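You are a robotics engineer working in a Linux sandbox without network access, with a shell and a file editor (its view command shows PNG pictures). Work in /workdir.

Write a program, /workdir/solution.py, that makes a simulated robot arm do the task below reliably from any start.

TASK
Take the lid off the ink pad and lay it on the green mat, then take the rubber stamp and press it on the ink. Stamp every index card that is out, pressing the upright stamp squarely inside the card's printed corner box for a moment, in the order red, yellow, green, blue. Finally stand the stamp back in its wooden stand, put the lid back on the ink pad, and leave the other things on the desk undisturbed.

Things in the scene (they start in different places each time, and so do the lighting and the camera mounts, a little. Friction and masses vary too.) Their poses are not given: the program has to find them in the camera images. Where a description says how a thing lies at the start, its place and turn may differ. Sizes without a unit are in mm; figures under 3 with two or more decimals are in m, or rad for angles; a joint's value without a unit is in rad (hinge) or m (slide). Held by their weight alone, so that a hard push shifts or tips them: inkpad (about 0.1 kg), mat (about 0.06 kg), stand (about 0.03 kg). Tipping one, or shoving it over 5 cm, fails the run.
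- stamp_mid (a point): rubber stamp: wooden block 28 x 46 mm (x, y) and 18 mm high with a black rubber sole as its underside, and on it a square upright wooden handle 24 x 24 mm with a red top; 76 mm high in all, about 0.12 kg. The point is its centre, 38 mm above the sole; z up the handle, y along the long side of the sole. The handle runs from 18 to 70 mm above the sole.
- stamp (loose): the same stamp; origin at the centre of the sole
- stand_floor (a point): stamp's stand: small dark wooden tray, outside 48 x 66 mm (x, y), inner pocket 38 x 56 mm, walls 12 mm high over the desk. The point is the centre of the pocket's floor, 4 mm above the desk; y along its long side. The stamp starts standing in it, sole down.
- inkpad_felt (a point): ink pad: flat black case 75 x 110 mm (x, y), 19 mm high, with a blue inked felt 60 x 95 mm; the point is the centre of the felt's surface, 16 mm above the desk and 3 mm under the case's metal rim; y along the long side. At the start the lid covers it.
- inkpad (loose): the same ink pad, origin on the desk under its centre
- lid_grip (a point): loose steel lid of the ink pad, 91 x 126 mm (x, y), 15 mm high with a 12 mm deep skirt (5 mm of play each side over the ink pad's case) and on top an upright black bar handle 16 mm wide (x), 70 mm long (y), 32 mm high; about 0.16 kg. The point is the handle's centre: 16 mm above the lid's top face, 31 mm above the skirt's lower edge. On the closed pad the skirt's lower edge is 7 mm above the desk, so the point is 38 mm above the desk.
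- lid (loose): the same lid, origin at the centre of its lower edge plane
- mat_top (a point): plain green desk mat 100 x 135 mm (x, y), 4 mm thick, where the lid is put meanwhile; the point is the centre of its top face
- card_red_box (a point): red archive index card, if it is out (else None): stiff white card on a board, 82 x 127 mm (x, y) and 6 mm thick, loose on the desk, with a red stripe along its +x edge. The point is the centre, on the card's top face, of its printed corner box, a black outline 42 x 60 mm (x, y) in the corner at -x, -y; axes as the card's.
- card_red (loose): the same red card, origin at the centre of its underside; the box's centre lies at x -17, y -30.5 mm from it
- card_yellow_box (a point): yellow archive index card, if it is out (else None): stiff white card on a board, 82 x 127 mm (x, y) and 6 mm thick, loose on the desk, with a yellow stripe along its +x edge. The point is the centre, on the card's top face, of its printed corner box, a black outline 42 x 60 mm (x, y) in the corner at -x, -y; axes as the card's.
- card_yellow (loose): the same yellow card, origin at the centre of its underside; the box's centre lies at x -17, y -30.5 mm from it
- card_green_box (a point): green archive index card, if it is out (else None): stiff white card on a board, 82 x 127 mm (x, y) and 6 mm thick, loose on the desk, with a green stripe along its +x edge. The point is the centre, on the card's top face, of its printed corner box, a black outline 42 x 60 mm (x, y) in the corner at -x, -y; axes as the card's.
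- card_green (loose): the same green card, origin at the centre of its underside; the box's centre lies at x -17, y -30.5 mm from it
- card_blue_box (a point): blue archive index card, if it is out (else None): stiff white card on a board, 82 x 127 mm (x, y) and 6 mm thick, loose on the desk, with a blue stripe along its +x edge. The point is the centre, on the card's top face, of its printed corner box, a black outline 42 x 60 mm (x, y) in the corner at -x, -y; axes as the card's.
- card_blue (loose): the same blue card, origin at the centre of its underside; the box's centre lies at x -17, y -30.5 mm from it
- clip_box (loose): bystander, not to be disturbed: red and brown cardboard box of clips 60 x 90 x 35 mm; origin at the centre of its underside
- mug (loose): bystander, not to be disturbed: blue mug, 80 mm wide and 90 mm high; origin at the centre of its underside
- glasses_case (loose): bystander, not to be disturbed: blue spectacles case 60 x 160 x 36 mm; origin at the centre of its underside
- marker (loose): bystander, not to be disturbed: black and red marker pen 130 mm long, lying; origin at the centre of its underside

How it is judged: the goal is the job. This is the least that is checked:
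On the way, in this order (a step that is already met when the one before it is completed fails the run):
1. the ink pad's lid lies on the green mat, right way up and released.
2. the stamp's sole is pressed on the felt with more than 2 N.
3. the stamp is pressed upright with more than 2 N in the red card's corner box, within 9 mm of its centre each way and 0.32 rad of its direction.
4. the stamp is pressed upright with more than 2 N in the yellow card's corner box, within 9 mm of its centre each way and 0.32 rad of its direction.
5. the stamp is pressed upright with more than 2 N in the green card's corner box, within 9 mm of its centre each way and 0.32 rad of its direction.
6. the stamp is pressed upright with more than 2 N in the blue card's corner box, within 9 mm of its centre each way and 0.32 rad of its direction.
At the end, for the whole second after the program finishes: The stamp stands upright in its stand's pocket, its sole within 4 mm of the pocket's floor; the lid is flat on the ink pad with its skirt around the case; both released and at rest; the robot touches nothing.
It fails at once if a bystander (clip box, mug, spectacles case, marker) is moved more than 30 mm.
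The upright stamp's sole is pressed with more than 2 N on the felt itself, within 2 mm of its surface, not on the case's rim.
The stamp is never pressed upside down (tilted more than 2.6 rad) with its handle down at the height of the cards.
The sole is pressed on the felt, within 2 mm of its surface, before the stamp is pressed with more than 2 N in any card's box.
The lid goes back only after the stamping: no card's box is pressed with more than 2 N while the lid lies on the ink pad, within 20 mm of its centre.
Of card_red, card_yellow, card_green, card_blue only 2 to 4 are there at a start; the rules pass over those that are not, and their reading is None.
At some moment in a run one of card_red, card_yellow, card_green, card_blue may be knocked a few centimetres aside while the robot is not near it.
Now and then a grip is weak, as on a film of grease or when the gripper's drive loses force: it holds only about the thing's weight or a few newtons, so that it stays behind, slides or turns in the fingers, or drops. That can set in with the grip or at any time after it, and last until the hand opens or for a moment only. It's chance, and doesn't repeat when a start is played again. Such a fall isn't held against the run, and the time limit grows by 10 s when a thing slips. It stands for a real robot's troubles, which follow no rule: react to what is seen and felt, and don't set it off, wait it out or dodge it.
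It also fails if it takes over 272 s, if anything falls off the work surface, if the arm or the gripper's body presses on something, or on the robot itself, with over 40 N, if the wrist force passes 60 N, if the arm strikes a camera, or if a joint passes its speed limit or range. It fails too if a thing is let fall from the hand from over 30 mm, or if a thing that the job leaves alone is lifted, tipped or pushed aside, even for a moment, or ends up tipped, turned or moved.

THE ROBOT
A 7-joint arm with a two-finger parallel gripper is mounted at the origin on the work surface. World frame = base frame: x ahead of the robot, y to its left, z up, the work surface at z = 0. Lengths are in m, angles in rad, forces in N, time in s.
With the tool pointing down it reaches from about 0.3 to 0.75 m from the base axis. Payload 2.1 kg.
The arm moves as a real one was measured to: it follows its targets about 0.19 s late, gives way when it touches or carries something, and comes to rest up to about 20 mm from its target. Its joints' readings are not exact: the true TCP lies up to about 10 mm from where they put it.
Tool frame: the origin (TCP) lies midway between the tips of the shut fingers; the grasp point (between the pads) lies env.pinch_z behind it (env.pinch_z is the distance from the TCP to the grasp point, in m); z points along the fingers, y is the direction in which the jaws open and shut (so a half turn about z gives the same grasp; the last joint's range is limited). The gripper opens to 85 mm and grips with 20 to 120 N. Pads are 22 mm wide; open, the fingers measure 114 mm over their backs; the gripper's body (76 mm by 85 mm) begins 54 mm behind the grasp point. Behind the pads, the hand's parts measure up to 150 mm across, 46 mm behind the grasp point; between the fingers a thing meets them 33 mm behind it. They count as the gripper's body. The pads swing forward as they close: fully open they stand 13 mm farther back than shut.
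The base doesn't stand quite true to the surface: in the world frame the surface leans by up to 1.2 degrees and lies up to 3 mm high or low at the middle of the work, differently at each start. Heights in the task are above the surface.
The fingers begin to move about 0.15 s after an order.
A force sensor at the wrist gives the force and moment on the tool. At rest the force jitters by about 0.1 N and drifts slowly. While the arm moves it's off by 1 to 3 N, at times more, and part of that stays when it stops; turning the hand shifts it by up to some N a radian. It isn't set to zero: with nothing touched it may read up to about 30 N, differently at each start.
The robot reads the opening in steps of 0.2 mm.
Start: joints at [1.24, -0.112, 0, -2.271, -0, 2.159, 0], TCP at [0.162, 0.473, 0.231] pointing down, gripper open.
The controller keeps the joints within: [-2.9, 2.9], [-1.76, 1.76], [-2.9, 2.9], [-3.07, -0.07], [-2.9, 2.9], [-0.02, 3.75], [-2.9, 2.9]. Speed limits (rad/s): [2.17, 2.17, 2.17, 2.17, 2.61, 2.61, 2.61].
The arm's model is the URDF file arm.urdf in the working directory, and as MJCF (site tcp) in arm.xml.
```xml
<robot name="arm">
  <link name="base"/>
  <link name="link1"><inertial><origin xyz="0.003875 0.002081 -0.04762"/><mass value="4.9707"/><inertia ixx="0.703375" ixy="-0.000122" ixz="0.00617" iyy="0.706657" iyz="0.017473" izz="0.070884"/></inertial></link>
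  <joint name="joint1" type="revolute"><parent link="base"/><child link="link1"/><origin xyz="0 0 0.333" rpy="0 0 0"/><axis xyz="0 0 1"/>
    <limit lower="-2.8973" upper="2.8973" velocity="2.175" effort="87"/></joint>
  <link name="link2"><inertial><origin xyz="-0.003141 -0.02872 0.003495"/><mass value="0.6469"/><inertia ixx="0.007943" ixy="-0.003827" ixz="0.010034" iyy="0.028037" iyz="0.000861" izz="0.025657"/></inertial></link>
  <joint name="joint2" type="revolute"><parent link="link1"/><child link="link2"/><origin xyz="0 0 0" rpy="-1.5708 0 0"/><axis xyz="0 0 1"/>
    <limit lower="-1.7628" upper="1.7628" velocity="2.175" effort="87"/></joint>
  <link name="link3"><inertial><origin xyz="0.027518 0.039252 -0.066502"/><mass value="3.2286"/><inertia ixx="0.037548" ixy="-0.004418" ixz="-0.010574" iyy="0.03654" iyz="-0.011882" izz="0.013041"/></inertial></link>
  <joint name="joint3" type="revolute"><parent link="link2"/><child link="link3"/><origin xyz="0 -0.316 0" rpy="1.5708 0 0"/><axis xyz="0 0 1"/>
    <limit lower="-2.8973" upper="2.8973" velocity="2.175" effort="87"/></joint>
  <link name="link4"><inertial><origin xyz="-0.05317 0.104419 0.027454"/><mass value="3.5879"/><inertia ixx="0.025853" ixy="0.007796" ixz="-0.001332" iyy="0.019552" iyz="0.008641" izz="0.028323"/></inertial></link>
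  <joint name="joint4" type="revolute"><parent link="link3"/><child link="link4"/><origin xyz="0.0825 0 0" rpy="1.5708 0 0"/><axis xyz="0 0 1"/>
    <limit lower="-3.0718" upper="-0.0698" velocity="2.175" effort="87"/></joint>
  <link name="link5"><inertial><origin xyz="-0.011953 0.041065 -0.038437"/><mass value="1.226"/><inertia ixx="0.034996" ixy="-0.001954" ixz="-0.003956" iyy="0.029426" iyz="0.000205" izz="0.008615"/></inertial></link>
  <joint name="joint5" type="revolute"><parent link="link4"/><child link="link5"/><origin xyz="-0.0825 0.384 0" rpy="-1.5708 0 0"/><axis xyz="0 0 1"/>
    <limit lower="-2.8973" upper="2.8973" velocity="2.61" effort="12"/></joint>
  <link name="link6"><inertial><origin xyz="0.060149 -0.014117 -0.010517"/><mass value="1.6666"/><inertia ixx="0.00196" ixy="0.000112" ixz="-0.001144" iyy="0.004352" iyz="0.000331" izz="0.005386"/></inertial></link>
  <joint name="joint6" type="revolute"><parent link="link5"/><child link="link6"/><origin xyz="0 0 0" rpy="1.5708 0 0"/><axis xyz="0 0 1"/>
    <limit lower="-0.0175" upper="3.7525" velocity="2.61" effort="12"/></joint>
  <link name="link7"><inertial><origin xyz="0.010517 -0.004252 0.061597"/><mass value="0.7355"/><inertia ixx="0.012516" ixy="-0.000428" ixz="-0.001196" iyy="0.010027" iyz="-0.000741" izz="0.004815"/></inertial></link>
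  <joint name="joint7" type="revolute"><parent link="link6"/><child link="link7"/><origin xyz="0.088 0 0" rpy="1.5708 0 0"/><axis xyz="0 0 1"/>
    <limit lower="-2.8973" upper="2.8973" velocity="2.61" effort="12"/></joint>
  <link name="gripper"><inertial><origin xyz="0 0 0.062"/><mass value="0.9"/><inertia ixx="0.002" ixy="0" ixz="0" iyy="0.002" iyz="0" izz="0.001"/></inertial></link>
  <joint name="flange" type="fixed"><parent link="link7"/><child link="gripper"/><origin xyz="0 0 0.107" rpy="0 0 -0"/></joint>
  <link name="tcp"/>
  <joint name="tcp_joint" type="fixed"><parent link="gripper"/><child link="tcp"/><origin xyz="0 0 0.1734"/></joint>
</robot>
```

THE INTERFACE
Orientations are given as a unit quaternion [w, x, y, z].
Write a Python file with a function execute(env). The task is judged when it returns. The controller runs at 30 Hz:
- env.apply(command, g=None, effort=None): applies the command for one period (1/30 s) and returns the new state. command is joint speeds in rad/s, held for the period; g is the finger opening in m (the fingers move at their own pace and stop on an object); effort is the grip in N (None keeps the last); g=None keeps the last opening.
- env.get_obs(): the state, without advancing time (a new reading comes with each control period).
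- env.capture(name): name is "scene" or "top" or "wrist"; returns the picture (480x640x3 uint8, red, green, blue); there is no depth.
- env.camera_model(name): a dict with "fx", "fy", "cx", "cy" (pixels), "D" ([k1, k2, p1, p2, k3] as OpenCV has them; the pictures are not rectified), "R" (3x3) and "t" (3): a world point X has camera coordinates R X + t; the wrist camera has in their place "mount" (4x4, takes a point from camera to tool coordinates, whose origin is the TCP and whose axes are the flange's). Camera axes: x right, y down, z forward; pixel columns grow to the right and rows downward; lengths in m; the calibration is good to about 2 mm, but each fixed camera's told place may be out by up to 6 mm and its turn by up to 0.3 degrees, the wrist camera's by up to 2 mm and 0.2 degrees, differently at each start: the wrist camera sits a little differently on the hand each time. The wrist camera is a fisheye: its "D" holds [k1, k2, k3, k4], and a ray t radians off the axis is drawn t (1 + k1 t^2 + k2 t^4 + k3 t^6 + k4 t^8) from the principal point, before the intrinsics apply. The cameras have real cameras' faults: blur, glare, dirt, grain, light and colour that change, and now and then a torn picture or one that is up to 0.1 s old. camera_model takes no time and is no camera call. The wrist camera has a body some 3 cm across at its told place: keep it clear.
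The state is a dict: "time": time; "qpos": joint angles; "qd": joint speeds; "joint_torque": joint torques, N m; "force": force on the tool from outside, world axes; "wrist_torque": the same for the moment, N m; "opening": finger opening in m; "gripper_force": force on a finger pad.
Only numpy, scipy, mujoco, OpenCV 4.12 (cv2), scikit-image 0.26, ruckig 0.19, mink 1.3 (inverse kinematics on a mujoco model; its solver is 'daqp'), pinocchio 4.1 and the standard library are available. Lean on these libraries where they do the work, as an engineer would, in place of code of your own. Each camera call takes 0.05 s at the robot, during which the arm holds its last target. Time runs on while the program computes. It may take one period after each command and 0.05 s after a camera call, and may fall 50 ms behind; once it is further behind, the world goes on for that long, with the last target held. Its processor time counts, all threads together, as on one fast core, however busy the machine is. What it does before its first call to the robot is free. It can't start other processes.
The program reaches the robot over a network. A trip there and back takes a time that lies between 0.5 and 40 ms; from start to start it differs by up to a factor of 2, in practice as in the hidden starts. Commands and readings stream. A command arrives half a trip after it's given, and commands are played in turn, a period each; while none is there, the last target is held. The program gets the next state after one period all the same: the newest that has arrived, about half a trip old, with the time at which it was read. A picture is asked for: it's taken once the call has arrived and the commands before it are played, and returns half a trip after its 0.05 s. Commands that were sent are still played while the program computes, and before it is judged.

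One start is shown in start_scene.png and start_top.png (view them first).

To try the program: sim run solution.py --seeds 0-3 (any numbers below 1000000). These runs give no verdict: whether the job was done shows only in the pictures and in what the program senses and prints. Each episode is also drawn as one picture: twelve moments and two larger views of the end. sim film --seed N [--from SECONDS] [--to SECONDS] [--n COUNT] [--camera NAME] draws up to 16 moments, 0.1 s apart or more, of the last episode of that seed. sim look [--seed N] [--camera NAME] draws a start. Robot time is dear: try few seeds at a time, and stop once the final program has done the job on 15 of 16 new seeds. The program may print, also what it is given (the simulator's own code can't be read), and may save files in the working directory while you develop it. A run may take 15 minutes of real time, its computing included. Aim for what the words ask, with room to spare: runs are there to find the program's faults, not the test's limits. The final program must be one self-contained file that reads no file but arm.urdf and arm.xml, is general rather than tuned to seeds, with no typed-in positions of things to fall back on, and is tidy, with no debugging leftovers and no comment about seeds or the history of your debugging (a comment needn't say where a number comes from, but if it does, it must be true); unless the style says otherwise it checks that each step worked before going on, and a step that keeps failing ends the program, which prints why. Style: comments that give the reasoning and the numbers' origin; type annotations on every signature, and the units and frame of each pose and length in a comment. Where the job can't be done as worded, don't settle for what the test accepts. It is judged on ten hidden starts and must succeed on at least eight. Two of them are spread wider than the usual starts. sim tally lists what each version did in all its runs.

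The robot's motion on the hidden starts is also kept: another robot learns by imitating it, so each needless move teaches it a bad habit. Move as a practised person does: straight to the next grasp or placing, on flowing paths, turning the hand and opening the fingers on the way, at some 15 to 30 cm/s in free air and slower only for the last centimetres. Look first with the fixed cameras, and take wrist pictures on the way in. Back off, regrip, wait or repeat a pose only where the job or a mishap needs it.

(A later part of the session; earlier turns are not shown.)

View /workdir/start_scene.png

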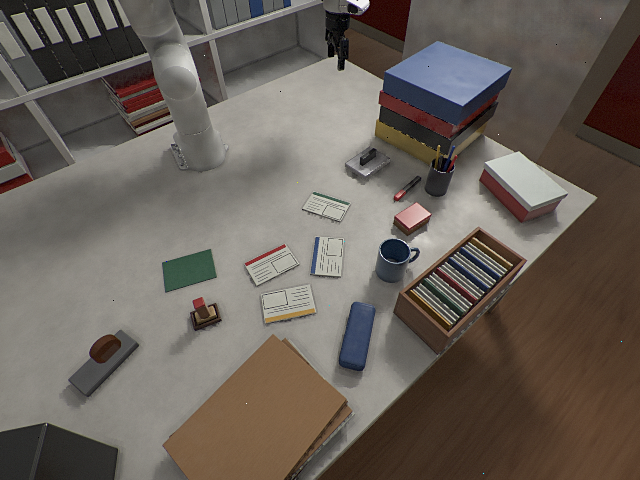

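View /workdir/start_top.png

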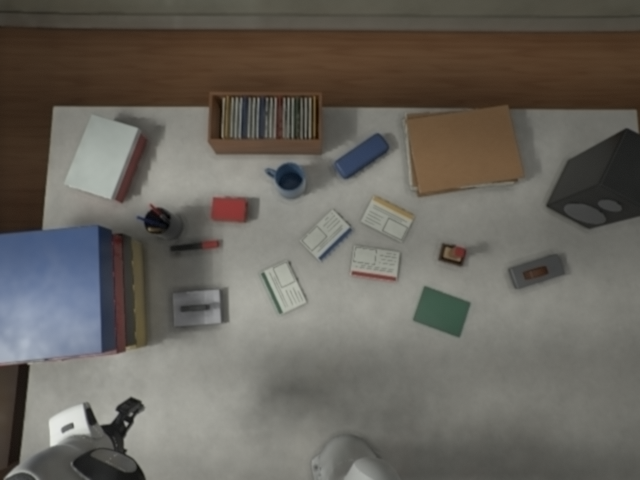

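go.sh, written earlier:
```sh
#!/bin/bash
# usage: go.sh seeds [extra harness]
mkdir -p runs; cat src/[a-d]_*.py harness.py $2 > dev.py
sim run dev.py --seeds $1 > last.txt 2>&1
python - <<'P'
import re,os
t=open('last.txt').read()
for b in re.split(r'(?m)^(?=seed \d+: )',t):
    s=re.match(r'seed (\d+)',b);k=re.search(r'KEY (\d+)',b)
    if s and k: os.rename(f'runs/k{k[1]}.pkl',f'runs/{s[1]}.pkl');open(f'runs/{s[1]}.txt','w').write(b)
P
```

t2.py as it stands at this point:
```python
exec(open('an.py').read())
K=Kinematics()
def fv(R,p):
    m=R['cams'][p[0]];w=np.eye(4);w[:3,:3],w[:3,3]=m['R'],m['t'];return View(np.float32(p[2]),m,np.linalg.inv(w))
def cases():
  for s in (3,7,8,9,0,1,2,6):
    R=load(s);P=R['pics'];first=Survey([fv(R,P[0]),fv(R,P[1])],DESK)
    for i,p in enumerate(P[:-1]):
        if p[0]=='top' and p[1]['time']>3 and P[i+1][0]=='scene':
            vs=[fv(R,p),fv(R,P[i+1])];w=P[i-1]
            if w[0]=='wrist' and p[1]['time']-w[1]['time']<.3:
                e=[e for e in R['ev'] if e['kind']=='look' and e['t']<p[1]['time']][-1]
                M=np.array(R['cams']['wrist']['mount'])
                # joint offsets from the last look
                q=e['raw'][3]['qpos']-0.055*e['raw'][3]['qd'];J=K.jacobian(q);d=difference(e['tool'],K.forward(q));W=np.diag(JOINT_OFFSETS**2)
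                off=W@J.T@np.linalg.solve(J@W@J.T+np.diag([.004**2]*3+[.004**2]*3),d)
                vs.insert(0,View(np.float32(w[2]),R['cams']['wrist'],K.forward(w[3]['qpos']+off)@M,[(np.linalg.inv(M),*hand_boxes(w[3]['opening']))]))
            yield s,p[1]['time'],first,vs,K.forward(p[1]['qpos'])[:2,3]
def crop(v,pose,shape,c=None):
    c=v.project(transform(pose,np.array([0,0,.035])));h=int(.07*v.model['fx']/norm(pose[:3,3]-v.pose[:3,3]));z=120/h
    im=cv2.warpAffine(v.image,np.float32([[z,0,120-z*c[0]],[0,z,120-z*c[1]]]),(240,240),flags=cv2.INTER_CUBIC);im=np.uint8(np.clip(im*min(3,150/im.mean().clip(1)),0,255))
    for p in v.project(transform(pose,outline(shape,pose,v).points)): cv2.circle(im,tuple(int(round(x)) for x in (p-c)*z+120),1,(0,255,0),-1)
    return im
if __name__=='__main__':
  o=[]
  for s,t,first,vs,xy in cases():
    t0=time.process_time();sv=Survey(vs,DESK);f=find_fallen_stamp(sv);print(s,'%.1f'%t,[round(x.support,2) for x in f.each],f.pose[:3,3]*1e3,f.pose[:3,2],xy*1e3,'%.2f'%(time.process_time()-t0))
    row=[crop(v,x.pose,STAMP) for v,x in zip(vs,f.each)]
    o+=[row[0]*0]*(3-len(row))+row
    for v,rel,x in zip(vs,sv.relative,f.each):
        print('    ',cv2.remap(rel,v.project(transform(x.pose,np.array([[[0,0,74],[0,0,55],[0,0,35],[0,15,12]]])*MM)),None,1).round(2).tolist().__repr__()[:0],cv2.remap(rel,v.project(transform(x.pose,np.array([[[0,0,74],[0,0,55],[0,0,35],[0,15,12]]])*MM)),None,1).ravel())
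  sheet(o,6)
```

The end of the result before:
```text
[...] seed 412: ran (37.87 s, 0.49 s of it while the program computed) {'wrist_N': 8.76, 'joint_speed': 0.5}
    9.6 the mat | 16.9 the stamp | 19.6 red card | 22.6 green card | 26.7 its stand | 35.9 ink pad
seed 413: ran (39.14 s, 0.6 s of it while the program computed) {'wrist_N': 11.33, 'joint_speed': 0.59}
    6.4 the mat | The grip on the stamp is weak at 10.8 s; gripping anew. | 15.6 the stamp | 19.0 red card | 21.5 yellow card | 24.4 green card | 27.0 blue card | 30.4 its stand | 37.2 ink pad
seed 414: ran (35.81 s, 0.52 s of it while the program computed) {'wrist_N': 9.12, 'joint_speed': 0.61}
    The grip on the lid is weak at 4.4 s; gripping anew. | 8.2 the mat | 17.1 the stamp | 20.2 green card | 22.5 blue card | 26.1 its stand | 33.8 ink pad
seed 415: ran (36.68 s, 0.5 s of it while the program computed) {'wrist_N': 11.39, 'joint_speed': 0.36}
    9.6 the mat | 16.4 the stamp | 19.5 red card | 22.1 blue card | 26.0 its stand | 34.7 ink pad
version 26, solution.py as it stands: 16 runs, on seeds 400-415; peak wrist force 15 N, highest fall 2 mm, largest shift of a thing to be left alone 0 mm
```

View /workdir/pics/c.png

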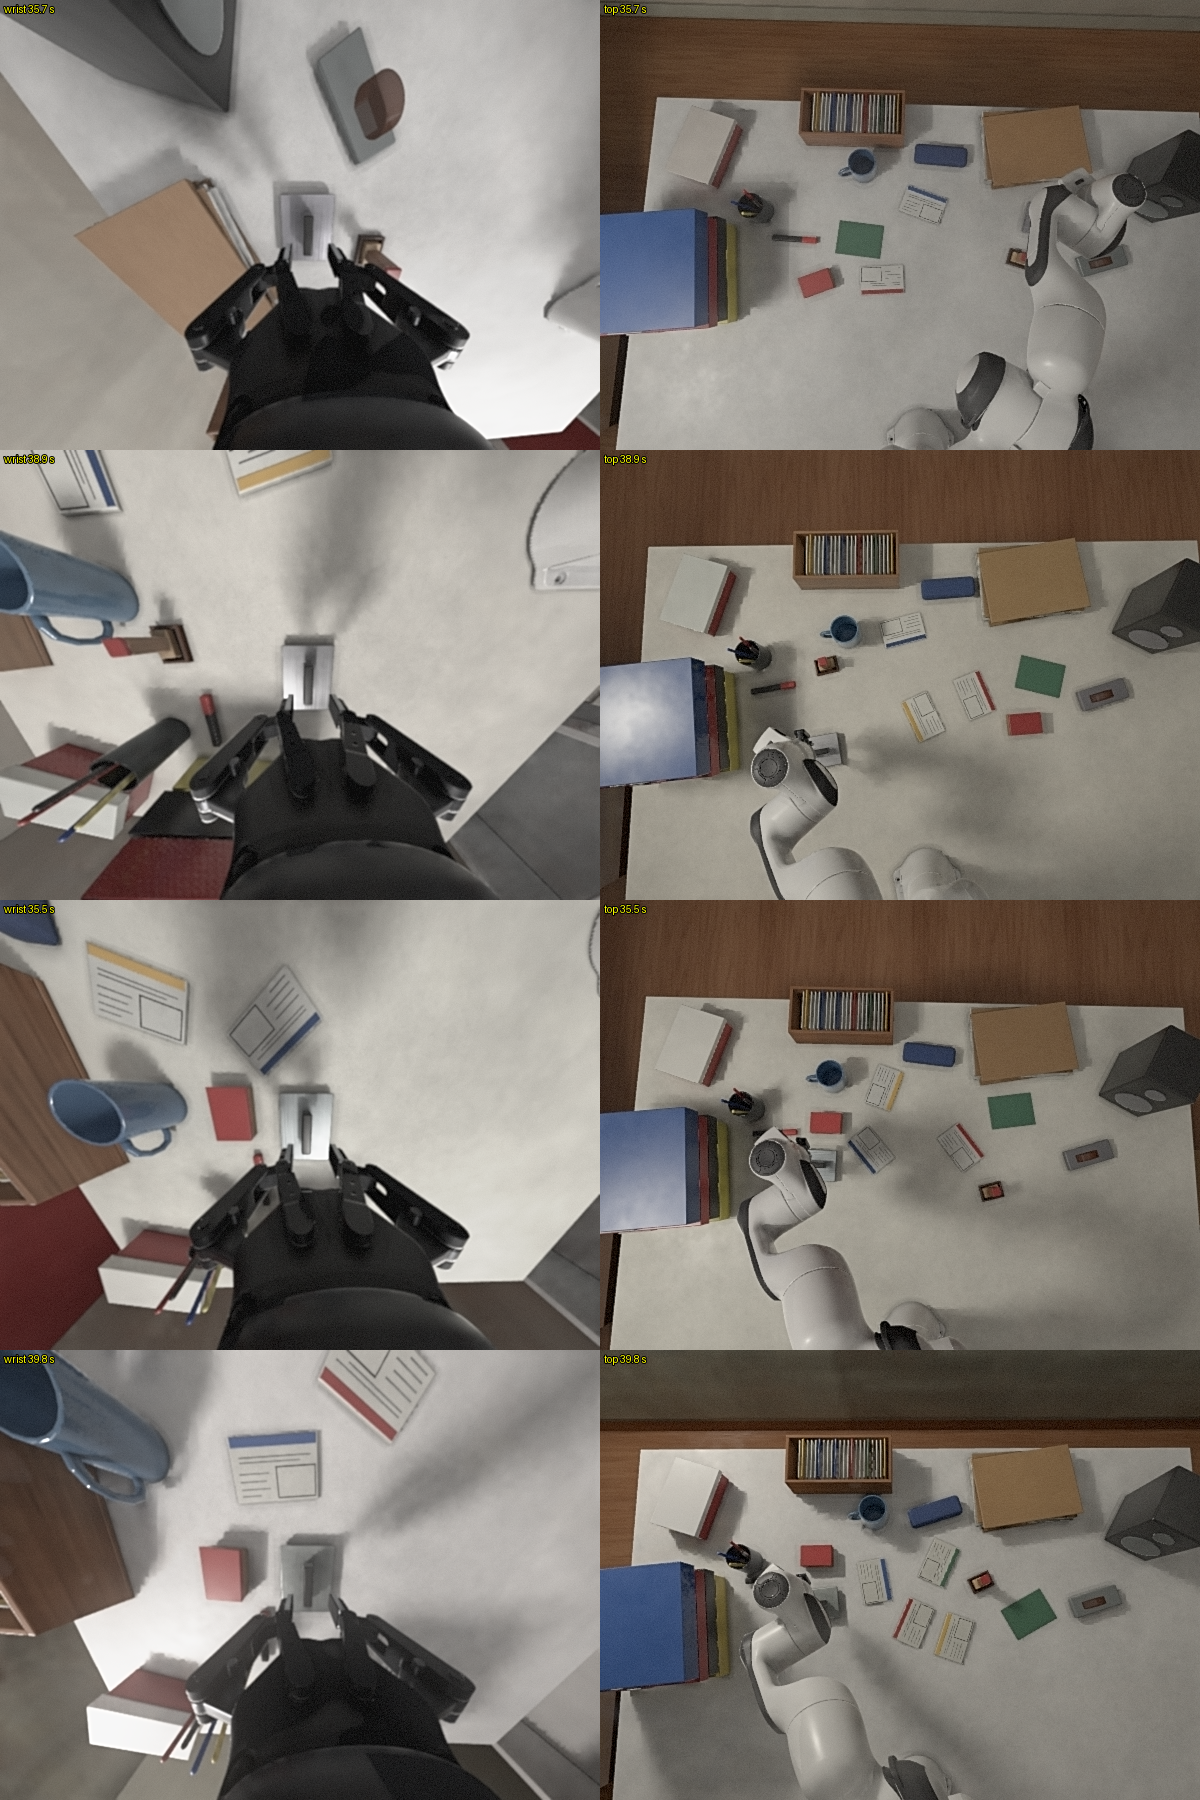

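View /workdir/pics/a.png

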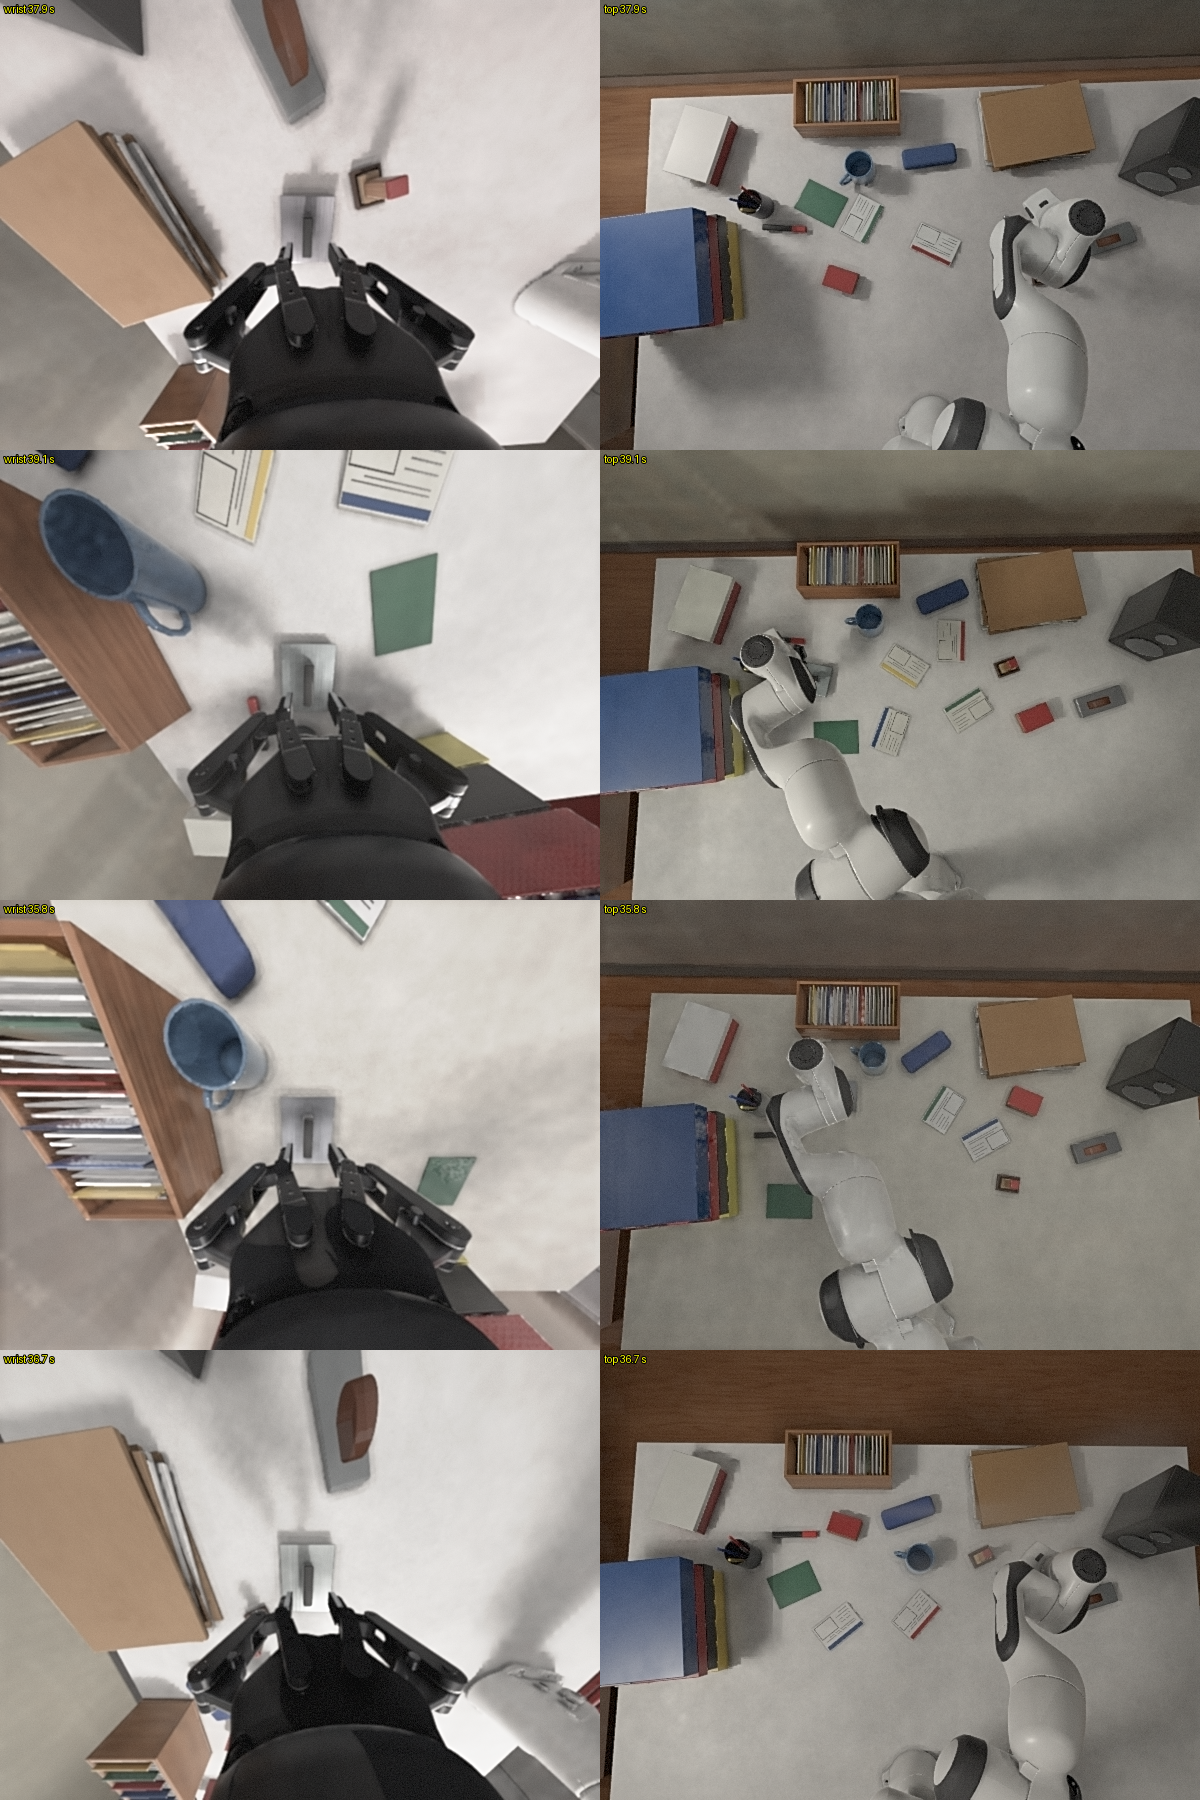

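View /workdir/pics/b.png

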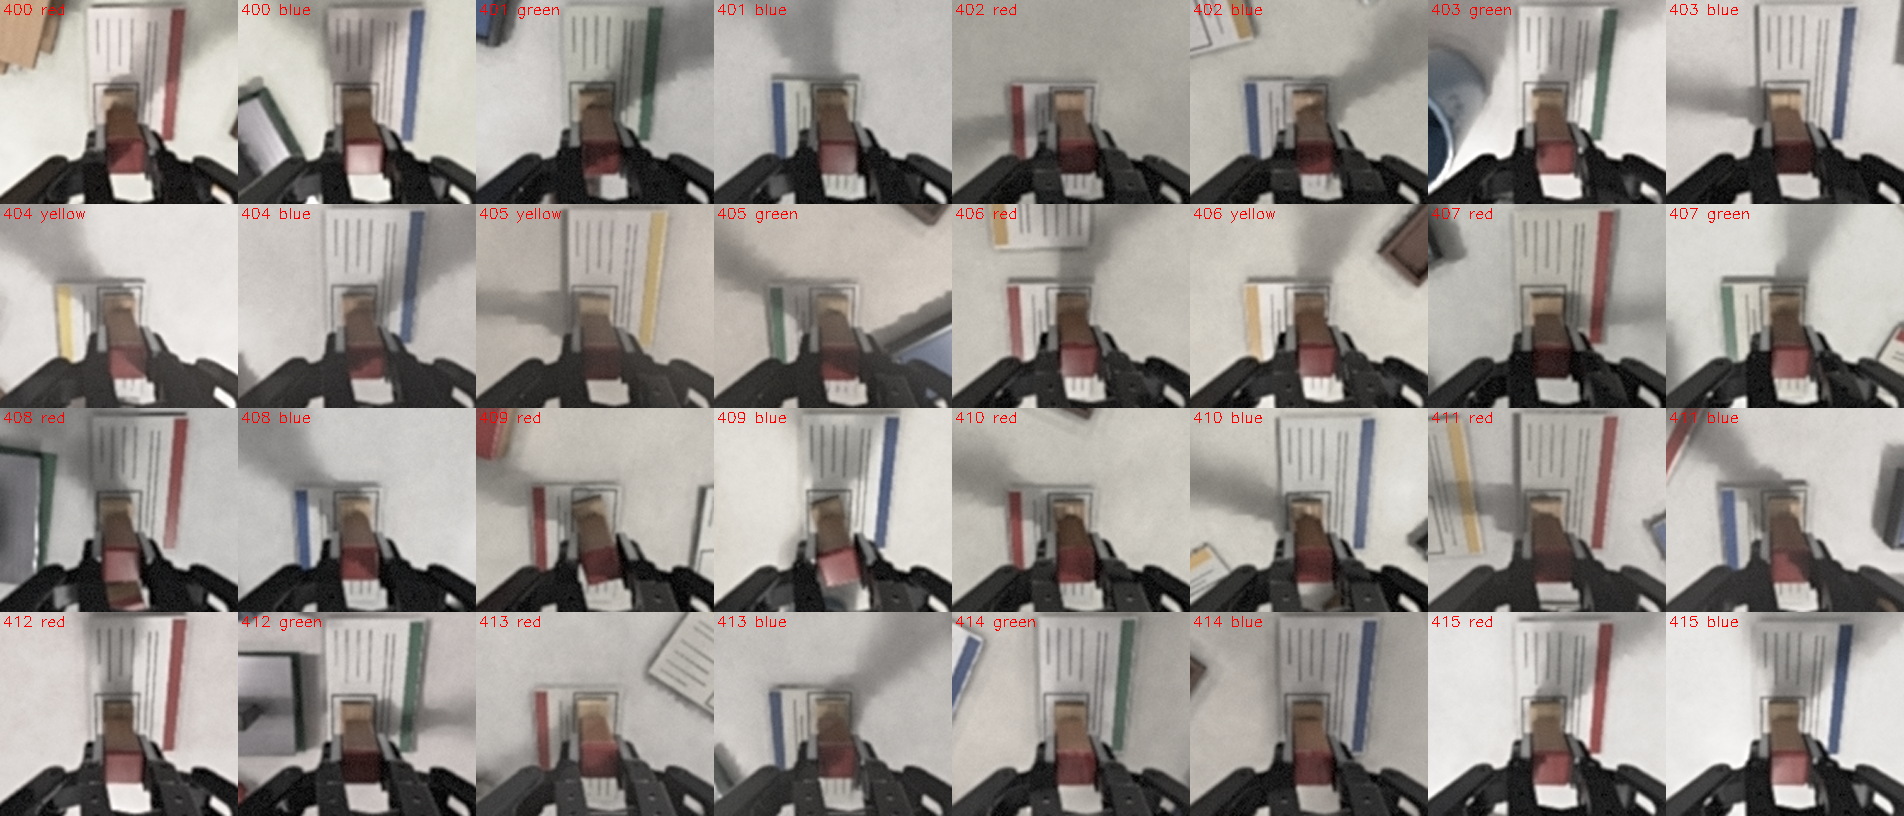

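```bash
cd /workdir && export OMP_NUM_THREADS=1; sim film --seed 409 --from 8.4 --to 14.4 --n 16 --camera wrist | sed 's/picture: //' > /tmp/p; cp $(cat /tmp/p) pics/b.png; ./go.sh 409; grep -vE 'Done at' runs/409.txt | cut -c1-140 | head -60; cat > t14.py <<'E'
exec(open('t2.py').read().split("if __name__")[0])
R=load(409);print([(round(o['time'],2),round(o['opening']*1e3,1),round(o['gripper_force'])) for o in R['tr'] if 10<o['time']<15][::3])
P=R['pics'];S=Survey([fv(R,P[0]),fv(R,P[1])],DESK);f=find_parked_stamp(S);print([(x.support,yaw_of(x.pose)) for x in f.each])
o=[tile(R,[e],(200,140,440,320),2) for e in R['ev'] if e['name']=='stamp'][:6]+[cv2.resize(crop(v,x.pose,PARKED_STAMP),(480,360)) for v,x in zip(S.views,f.each)];sheet(o,4)
E
python t14.py
```

View /workdir/pics/b.png

View /workdir/pics/a.png

```text
seed 409: ran (37.63 s, 0.48 s of it while the program computed)
  peaks (forces smoothed over 0.04 s; joint_speed as a share of its limit): {'wrist_N': 11.71, 'joint_speed': 0.59}
  printed:
    1.04 look yellow card 0.12 [12.0, 7.1, 1.4, -8.2, 2.1, 15.7] chi 1 sp 19.1 v 214
    1.04 look blue card 0.67 [23.8, -23.6, 18.5, 5.9, 1.8, -9.7] chi 10 sp 20.5 v 214
    1.46 look lid 0.69 [-5.2, 11.1, 8.1, -8.1, 9.6, 47.0] chi 5 sp 10.5 v 279
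    1.71 look lid 0.84 [-0.5, 2.6, -5.5, -0.3, 4.8, 5.9] chi 2 sp 5.9 v 175
    1.96 look lid 0.77 [0.9, -0.2, -7.0, 8.0, 2.1, 4.0] chi 3 sp 3.6 v 33
    2.96 grip lid 0.014508 63.101327419281006 [-0.3 -1.   0.9]
    5.58 held lid 0.48 [0.5, 1.0, 2.9, 0.6, 5.2, -0.2] chi 50 sp 0.0 v 0
    5.58 look mat 1.00 [10.3, 0.8, -10.8, 0.3, 6.3, 0.2] chi 3 sp 9.6 v 276
    5.93 held lid 0.56 [1.3, 0.8, 3.2, 0.9, 10.0, 0.4] chi 50 sp 0.0 v 0
    5.93 look mat 0.67 [1.6, -6.3, -7.5, 4.4, 0.0, -15.0] chi 2 sp 8.4 v 270
    6.32 held lid 0.53 [0.6, 0.6, 3.2, 1.4, 5.6, -0.1] chi 49 sp 0.0 v 0
    6.32 look mat 1.00 [-4.7, 0.4, -1.5, -1.1, 1.1, 3.4] chi 3 sp 5.2 v 126
    6.98 touch 8.854885161474842 [ 1.1 -1.1 10.4]
    9.63 look blue card 0.83 [-0.9, 7.1, -2.6, -6.8, -6.3, 40.6] chi 3 sp 8.6 v 281
    9.63 look yellow card 0.97 [-1.1, -1.4, -5.2, -1.8, -7.1, 41.0] chi 3 sp 4.5 v 281
    9.63 look red card 1.00 [2.2, 1.1, -1.3, 3.0, -0.1, 4.7] chi 1 sp 3.8 v 281
    10.03 look blue card 0.35 [2.1, 8.5, 0.1, -0.5, -0.4, 3.6] chi 2 sp 8.3 v 281
    10.03 look yellow card 0.98 [1.3, 7.0, -3.2, 4.4, -1.1, 6.4] chi 3 sp 7.7 v 281
    10.03 look stamp 0.36 [7.4, 3.6, 0.9, 0.4, 0.4, 7.0] chi 4 sp 4.0 v 281
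    10.38 look blue card 1.00 [2.8, 6.7, -0.7, 0.1, 0.7, 5.2] chi 2 sp 5.0 v 122
    10.38 look yellow card 1.00 [0.3, -0.4, -0.6, 0.9, -2.4, 3.6] chi 0 sp 2.6 v 122
    10.38 look stamp 0.30 [1.1, -2.3, -1.1, 2.1, -3.8, 12.0] chi 1 sp 3.1 v 122
    10.62 look blue card 1.00 [0.9, 2.7, -1.5, 1.7, 1.2, -2.5] chi 2 sp 3.0 v 9
    10.62 look yellow card 0.99 [0.8, -0.5, -0.9, 0.6, -1.4, 1.3] chi 0 sp 2.4 v 9
    10.62 look stamp 0.30 [-3.3, 0.7, 0.3, 0.3, -4.7, 11.3] chi 2 sp 3.1 v 9
    11.59 grip stamp 0.026208 56.29631776828319 [0.1 1.5 2. ]
    13.04 held stamp 0.29 [0.7, 1.5, 0.9, 1.9, -1.3, -0.3] chi 32 sp 0.0 v 0
    13.04 look blue card 1.00 [-4.5, 1.1, -1.2, 5.3, -0.4, -4.9] chi 1 sp 6.5 v 279
    13.04 look ink pad 0.89 [5.4, 1.3, -2.0, -3.5, -1.4, -10.5] chi 2 sp 3.9 v 279
    13.37 held stamp 0.30 [0.5, 1.7, 0.9, 1.7, 0.5, -0.5] chi 30 sp 0.0 v 0
    13.37 look blue card 0.91 [-0.2, 1.0, -0.9, -0.3, 0.4, -0.6] chi 0 sp 3.7 v 140
    13.37 look ink pad 0.92 [-2.0, -0.1, -0.2, -0.4, -0.9, -2.0] chi 0 sp 3.4 v 140
    14.27 touch 9.877743984554494 [-0.2 -0.  -0.1]
    16.35 held stamp 0.39 [-0.2, 1.6, 1.2, 2.0, -0.9, -0.3] chi 36 sp 0.0 v 0
    16.35 look red card 1.00 [-1.2, -2.3, 3.7, -1.8, -0.1, 24.2] chi 5 sp 8.4 v 270
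    16.73 held stamp 0.30 [-0.3, 1.6, 1.4, 1.7, 1.7, -0.4] chi 31 sp 0.0 v 0
    16.73 look red card 1.00 [-0.6, -0.0, 0.7, 1.3, 1.1, 0.9] chi 0 sp 4.8 v 126
    17.67 touch 8.074917361857636 [-0.3  1.1  3.6]
    17.72 TRUTH red card sup 1.00 0.28 xyz [0.2 0.  2.1] yaw 0.014 tilt 0.001
    18.68 held stamp 0.36 [0.4, 1.5, 1.0, 2.0, -0.9, -0.3] chi 34 sp 0.0 v 0
    18.68 look yellow card 0.90 [-0.5, 0.6, -0.0, -5.5, 4.1, -4.0] chi 0 sp 6.5 v 236
    18.99 held stamp 0.39 [0.5, 1.5, 0.8, 1.6, -0.5, -0.4] chi 34 sp 0.0 v 0
    18.99 look yellow card 1.00 [0.4, 0.9, -0.1, -3.8, 0.9, 0.0] chi 0 sp 4.4 v 139
    19.99 touch 9.244149777550287 [-0.5  0.9  0.5]
    20.04 TRUTH yellow card sup 1.00 0.32 xyz [-1.8  0.6 -0.7] yaw -0.008 tilt 0.009
    21.39 held stamp 0.35 [1.1, 1.2, 0.5, 1.5, -2.4, -0.3] chi 34 sp 0.0 v 0
    21.39 look blue card 0.66 [-1.3, 1.3, -0.7, -1.8, -0.8, 7.5] chi 1 sp 6.0 v 242
    21.82 held stamp 0.32 [1.1, 1.3, 0.2, 1.6, -4.4, -0.3] chi 34 sp 0.0 v 0
    21.82 look blue card 1.00 [0.3, 1.0, 1.1, 0.7, -1.5, 13.0] chi 1 sp 3.3 v 96
    22.78 touch 8.118209027113807 [-0.8  0.7  0.4]
    22.83 TRUTH blue card sup 1.00 0.56 xyz [ 0.6 -1.4 -1. ] yaw 0.003 tilt 0.006
    26.27 touch 4.066687952542995 [2.  0.2 0.2]
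    31.00 grip lid 0.014352 63.49409222602844 [-0.7  1.8  1.7]
    35.27 touch 3.921045819350966 [0.5 0.4 0. ]
    DONE
    KEY 830180
seed 409 drawn, picture: /workdir/pics/film_185_409.png
[(10.06, 41.0, 0), (10.16, 41.0, 0), (10.26, 41.0, 0), (10.41, 41.0, 0), (10.51, 41.0, 0), (10.66, 41.0, 0), (10.76, 41.0, 0), (10.86, 41.0, 0), (10.96, 41.0, 0), (11.06, 41.0, 0), (11.16, 41.0, 0), (11.26, 41.0, 0), (11.36, 41.0, 0), (11.46, 41.0, 0), (11.56, 30.3, 0), (11.66, 26.1, 55), (11.76, 26.1, 55), (11.86, 26.1, 54), (11.96, 26.1, 54), (12.06, 26.1, 54), (12.16, 26.1, 54), (12.26, 26.1, 54), (12.36, 26.1, 54), (12.46, 26.1, 54), (12.56, 26.1, 54), (12.66, 26.1, 54), (12.76, 26.1, 54), (12.86, 26.1, 54), (12.96, 26.1, 54), (13.11, 26.1, 54), (13.21, 26.1, 55), (13.31, 26.1, 55), (13.47, 26.1, 55), (13.57, 26.1, 55), (13.67, 26.1, 55), (13.77, 26.1, 55), (13.87, 26.1, 55), (13.97, 26.1, 55), (14.07, 26.1, 55), (14.17, 26.1, 55), (14.27, 26.1, 55), (14.37, 26.1, 55), (14.47, 26.1, 55), (14.57, 26.1, 55), (14.67, 26.1, 55), (14.77, 26.1, 55), (14.87, 26.1, 55), (14.97, 26.1, 55)]
[(0.6293951670328776, -0.033689557248324765), (0.5415530571570764, -0.056969792060747725)]
```

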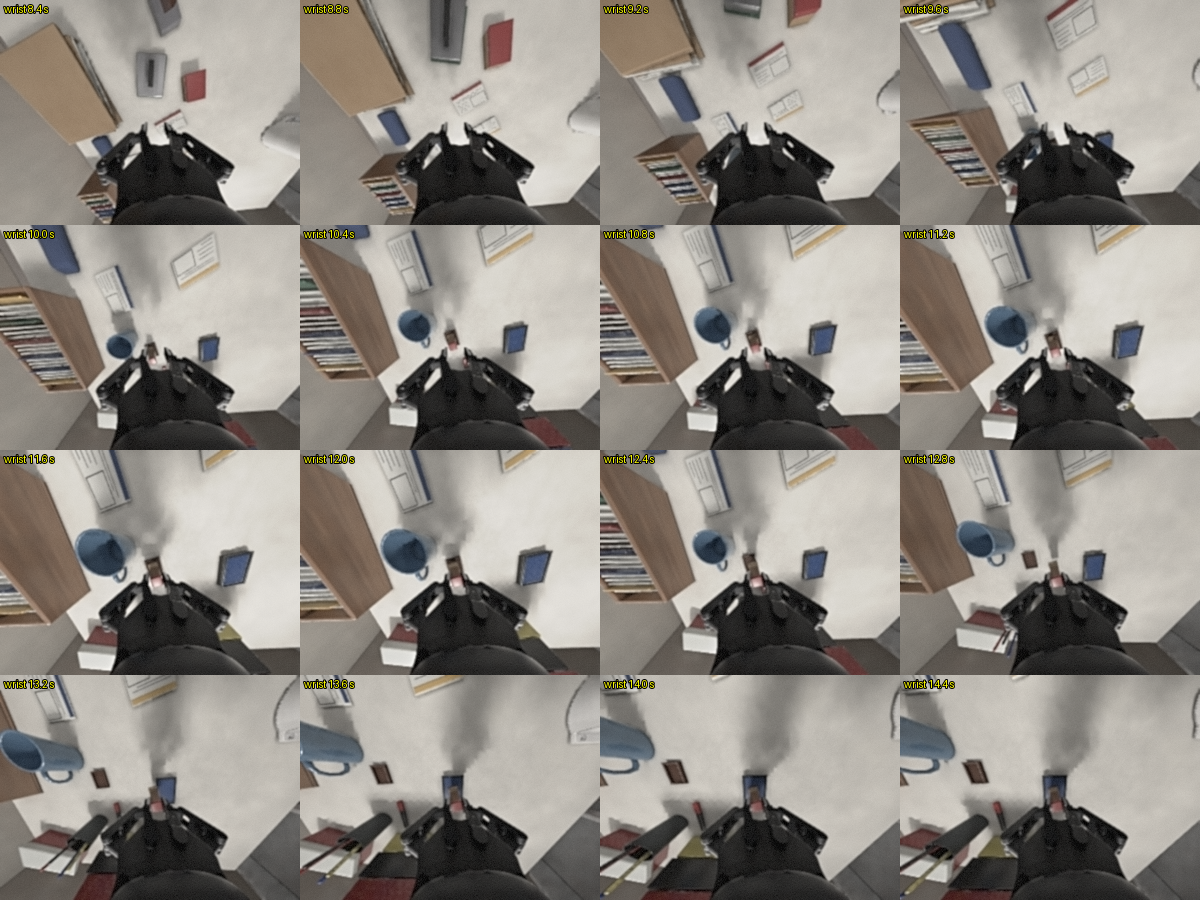

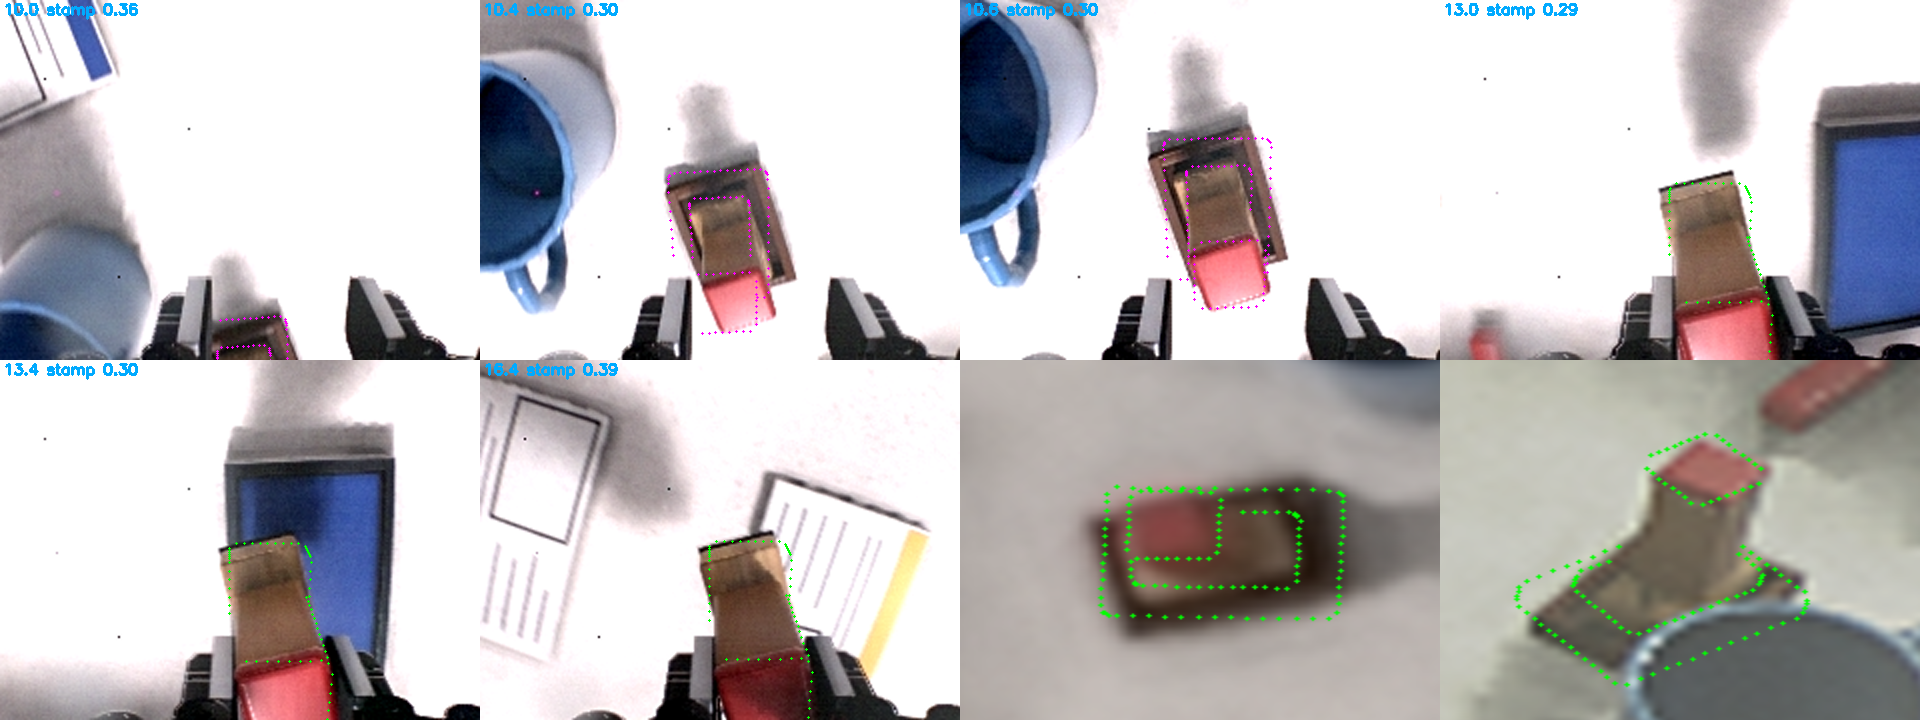

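```bash
cd /workdir && export OMP_NUM_THREADS=1; cat > t15.py <<'E'
exec(open('t2.py').read().split("if __name__")[0])
SK=np.arange(-4,5)*.08
for s in (409,308,54,72,203,64,66,84,100,101,102,103,1,0,4,107):
    R=load(s);H=[e for e in R['ev'] if e['kind']=='held' and e['name']=='stamp'][:2]
    for e in H:
        v=vw(R,e);v.screens=v.screens[:1];t=time.process_time();ev=np.array([fit_shape(STAMP_BLOCK,e['prior']@turn('z',a),v,IN_HAND).evidence for a in SK])
        print(s,'held %.1f'%(e['raw'][1]['opening']*1e3),ev.round(),'%.2f'%SK[ev.argmax()],'%.3f'%(time.process_time()-t))
    for e in [e for e in R['ev'] if e['kind']=='look' and e['name']=='stamp' and e['parked']][:3]:
        sp=e['sp'].copy();sp[5]=.15;f=fit_shape(PARKED_STAMP,e['prior'],vw(R,e),sp)
        print('      look narrow %.2f %.2f  wide %.2f %.2f'%(e['sup'],difference(e['pose'],e['prior'])[5],f.support,difference(f.pose,e['prior'])[5]))
E
python t15.py
```

```text
409 held 26.1 [ 6.  8.  8. 11. 14. 38. 45. 59. 51.] 0.24 0.105
409 held 26.1 [ 7. 13. 14. 15. 15. 28. 46. 54. 42.] 0.24 0.108
      look narrow 0.36 0.01  wide 0.87 0.30
      look narrow 0.30 0.01  wide 0.97 0.30
      look narrow 0.30 0.01  wide 0.93 0.30
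308 held 24.0 [11. 10.  8. 11. 45. 50. 52. 45. 35.] 0.16 0.104
308 held 24.0 [15. 10. 10. 12. 44. 51. 52. 47. 37.] 0.16 0.116
      look narrow 0.52 0.03  wide 0.85 0.19
      look narrow 0.50 0.05  wide 0.77 0.19
54 held 23.2 [10. 16. 17. 28. 48. 44. 39. 38. 23.] 0.00 0.107
54 held 23.2 [16. 23. 34. 33. 29. 26. 33. 34. 33.] -0.16 0.098
      look narrow 0.00 0.00  wide 0.56 0.04
      look narrow 0.89 0.03  wide 0.96 0.05
72 held 22.9 [ 9. 17. 23. 32. 28. 40. 41. 22. 17.] 0.16 0.126
72 held 22.9 [11. 19. 26. 34. 42. 51. 42. 18. 20.] 0.08 0.139
      look narrow 0.45 -0.02  wide 0.60 -0.03
      look narrow 0.68 -0.00  wide 0.54 -0.02
203 held 25.9 [31. 36. 34. 33. 23. 16. 17. 10. 12.] -0.24 0.131
203 held 25.9 [25. 30. 31. 28. 23. 20. 15. 13. 13.] -0.16 0.109
      look narrow 0.50 -0.01  wide 0.60 -0.20
      look narrow 0.49 -0.03  wide 0.51 -0.20
      look narrow 0.51 -0.02  wide 0.62 -0.20
64 held 23.6 [ 7. 12. 23. 39. 50. 49. 33. 32. 18.] 0.00 0.150
64 held 23.6 [ 9. 12. 14. 27. 44. 43. 27. 30. 26.] 0.00 0.138
      look narrow 0.59 -0.04  wide 0.84 -0.08
      look narrow 0.74 -0.03  wide 0.91 -0.07
66 held 23.4 [13. 14. 13. 28. 44. 44. 33. 18. 25.] 0.08 0.149
66 held 23.4 [16. 16. 20. 18. 25. 35. 27. 22. 20.] 0.08 0.137
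      look narrow 0.87 -0.00  wide 0.87 -0.00
      look narrow 0.80 0.00  wide 0.80 -0.00
      look narrow 0.81 0.00  wide 0.84 0.01
84 held 23.2 [13. 11. 15. 38. 50. 47. 32. 32. 14.] 0.00 0.171
84 held 23.2 [13. 12. 18. 29. 39. 43. 27. 24. 31.] 0.08 0.131
      look narrow 0.72 0.03  wide 0.72 0.06
      look narrow 0.59 0.02  wide 0.76 0.07
100 held 23.2 [10. 16. 27. 38. 39. 48. 39. 29. 11.] 0.08 0.150
100 held 23.2 [15. 17. 22. 27. 25. 34. 26. 21. 11.] 0.08 0.149
      look narrow 0.86 -0.02  wide 0.85 -0.04
      look narrow 0.81 -0.02  wide 0.81 -0.03
101 held 23.2 [ 9. 14. 22. 37. 50. 50. 41. 37. 15.] 0.00 0.163
101 held 23.2 [20. 17. 18. 22. 48. 37. 34. 34. 20.] 0.00 0.164
      look narrow 0.79 0.04  wide 0.80 0.07
      look narrow 0.95 0.03  wide 0.95 0.04
      look narrow 0.67 0.01  wide 0.67 0.03
102 held 23.4 [12. 21. 28. 38. 39. 47. 41. 35. 13.] 0.08 0.174
102 held 23.4 [12. 20. 28. 37. 49. 47. 37. 14. 15.] 0.00 0.154
      look narrow 0.60 -0.01  wide 0.62 -0.02
      look narrow 0.76 -0.01  wide 0.77 -0.02
      look narrow 0.91 -0.01  wide 0.91 -0.01
103 held 23.2 [12.  8. 23. 38. 45. 41. 33. 31. 17.] 0.00 0.154
103 held 23.2 [18. 18. 28. 33. 34. 42. 35. 19. 26.] 0.08 0.150
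      look narrow 0.33 -0.01  wide 0.35 -0.02
      look narrow 0.59 -0.01  wide 0.58 -0.01
      look narrow 0.57 -0.00  wide 0.57 0.00
1 held 23.1 [13. 12. 13. 27. 50. 41. 34. 26. 19.] 0.00 0.141
1 held 23.1 [11. 12. 20. 32. 47. 40. 32. 30. 16.] 0.00 0.135
      look narrow 0.23 0.02  wide 0.48 0.04
      look narrow 0.49 0.02  wide 0.49 0.05
0 held 23.1 [ 9. 10. 23. 34. 40. 36. 27. 20. 17.] 0.00 0.173
0 held 23.1 [11. 12. 14. 22. 34. 38. 34. 29. 16.] 0.08 0.174
      look narrow 0.37 0.02  wide 0.42 0.02
      look narrow 0.86 0.01  wide 0.89 0.01
      look narrow 0.92 -0.00  wide 0.92 -0.00
4 held 23.4 [0. 0. 0. 0. 0. 0. 0. 0. 0.] -0.32 0.010
4 held 23.4 [0. 0. 0. 0. 0. 0. 0. 0. 0.] -0.32 0.011
Traceback (most recent call last):
  File "/workdir/t15.py", line 9, in <module>
    sp=e['sp'].copy();sp[5]=.15;f=fit_shape(PARKED_STAMP,e['prior'],vw(R,e),sp)
       ~^^^^^^
KeyError: 'sp'
```

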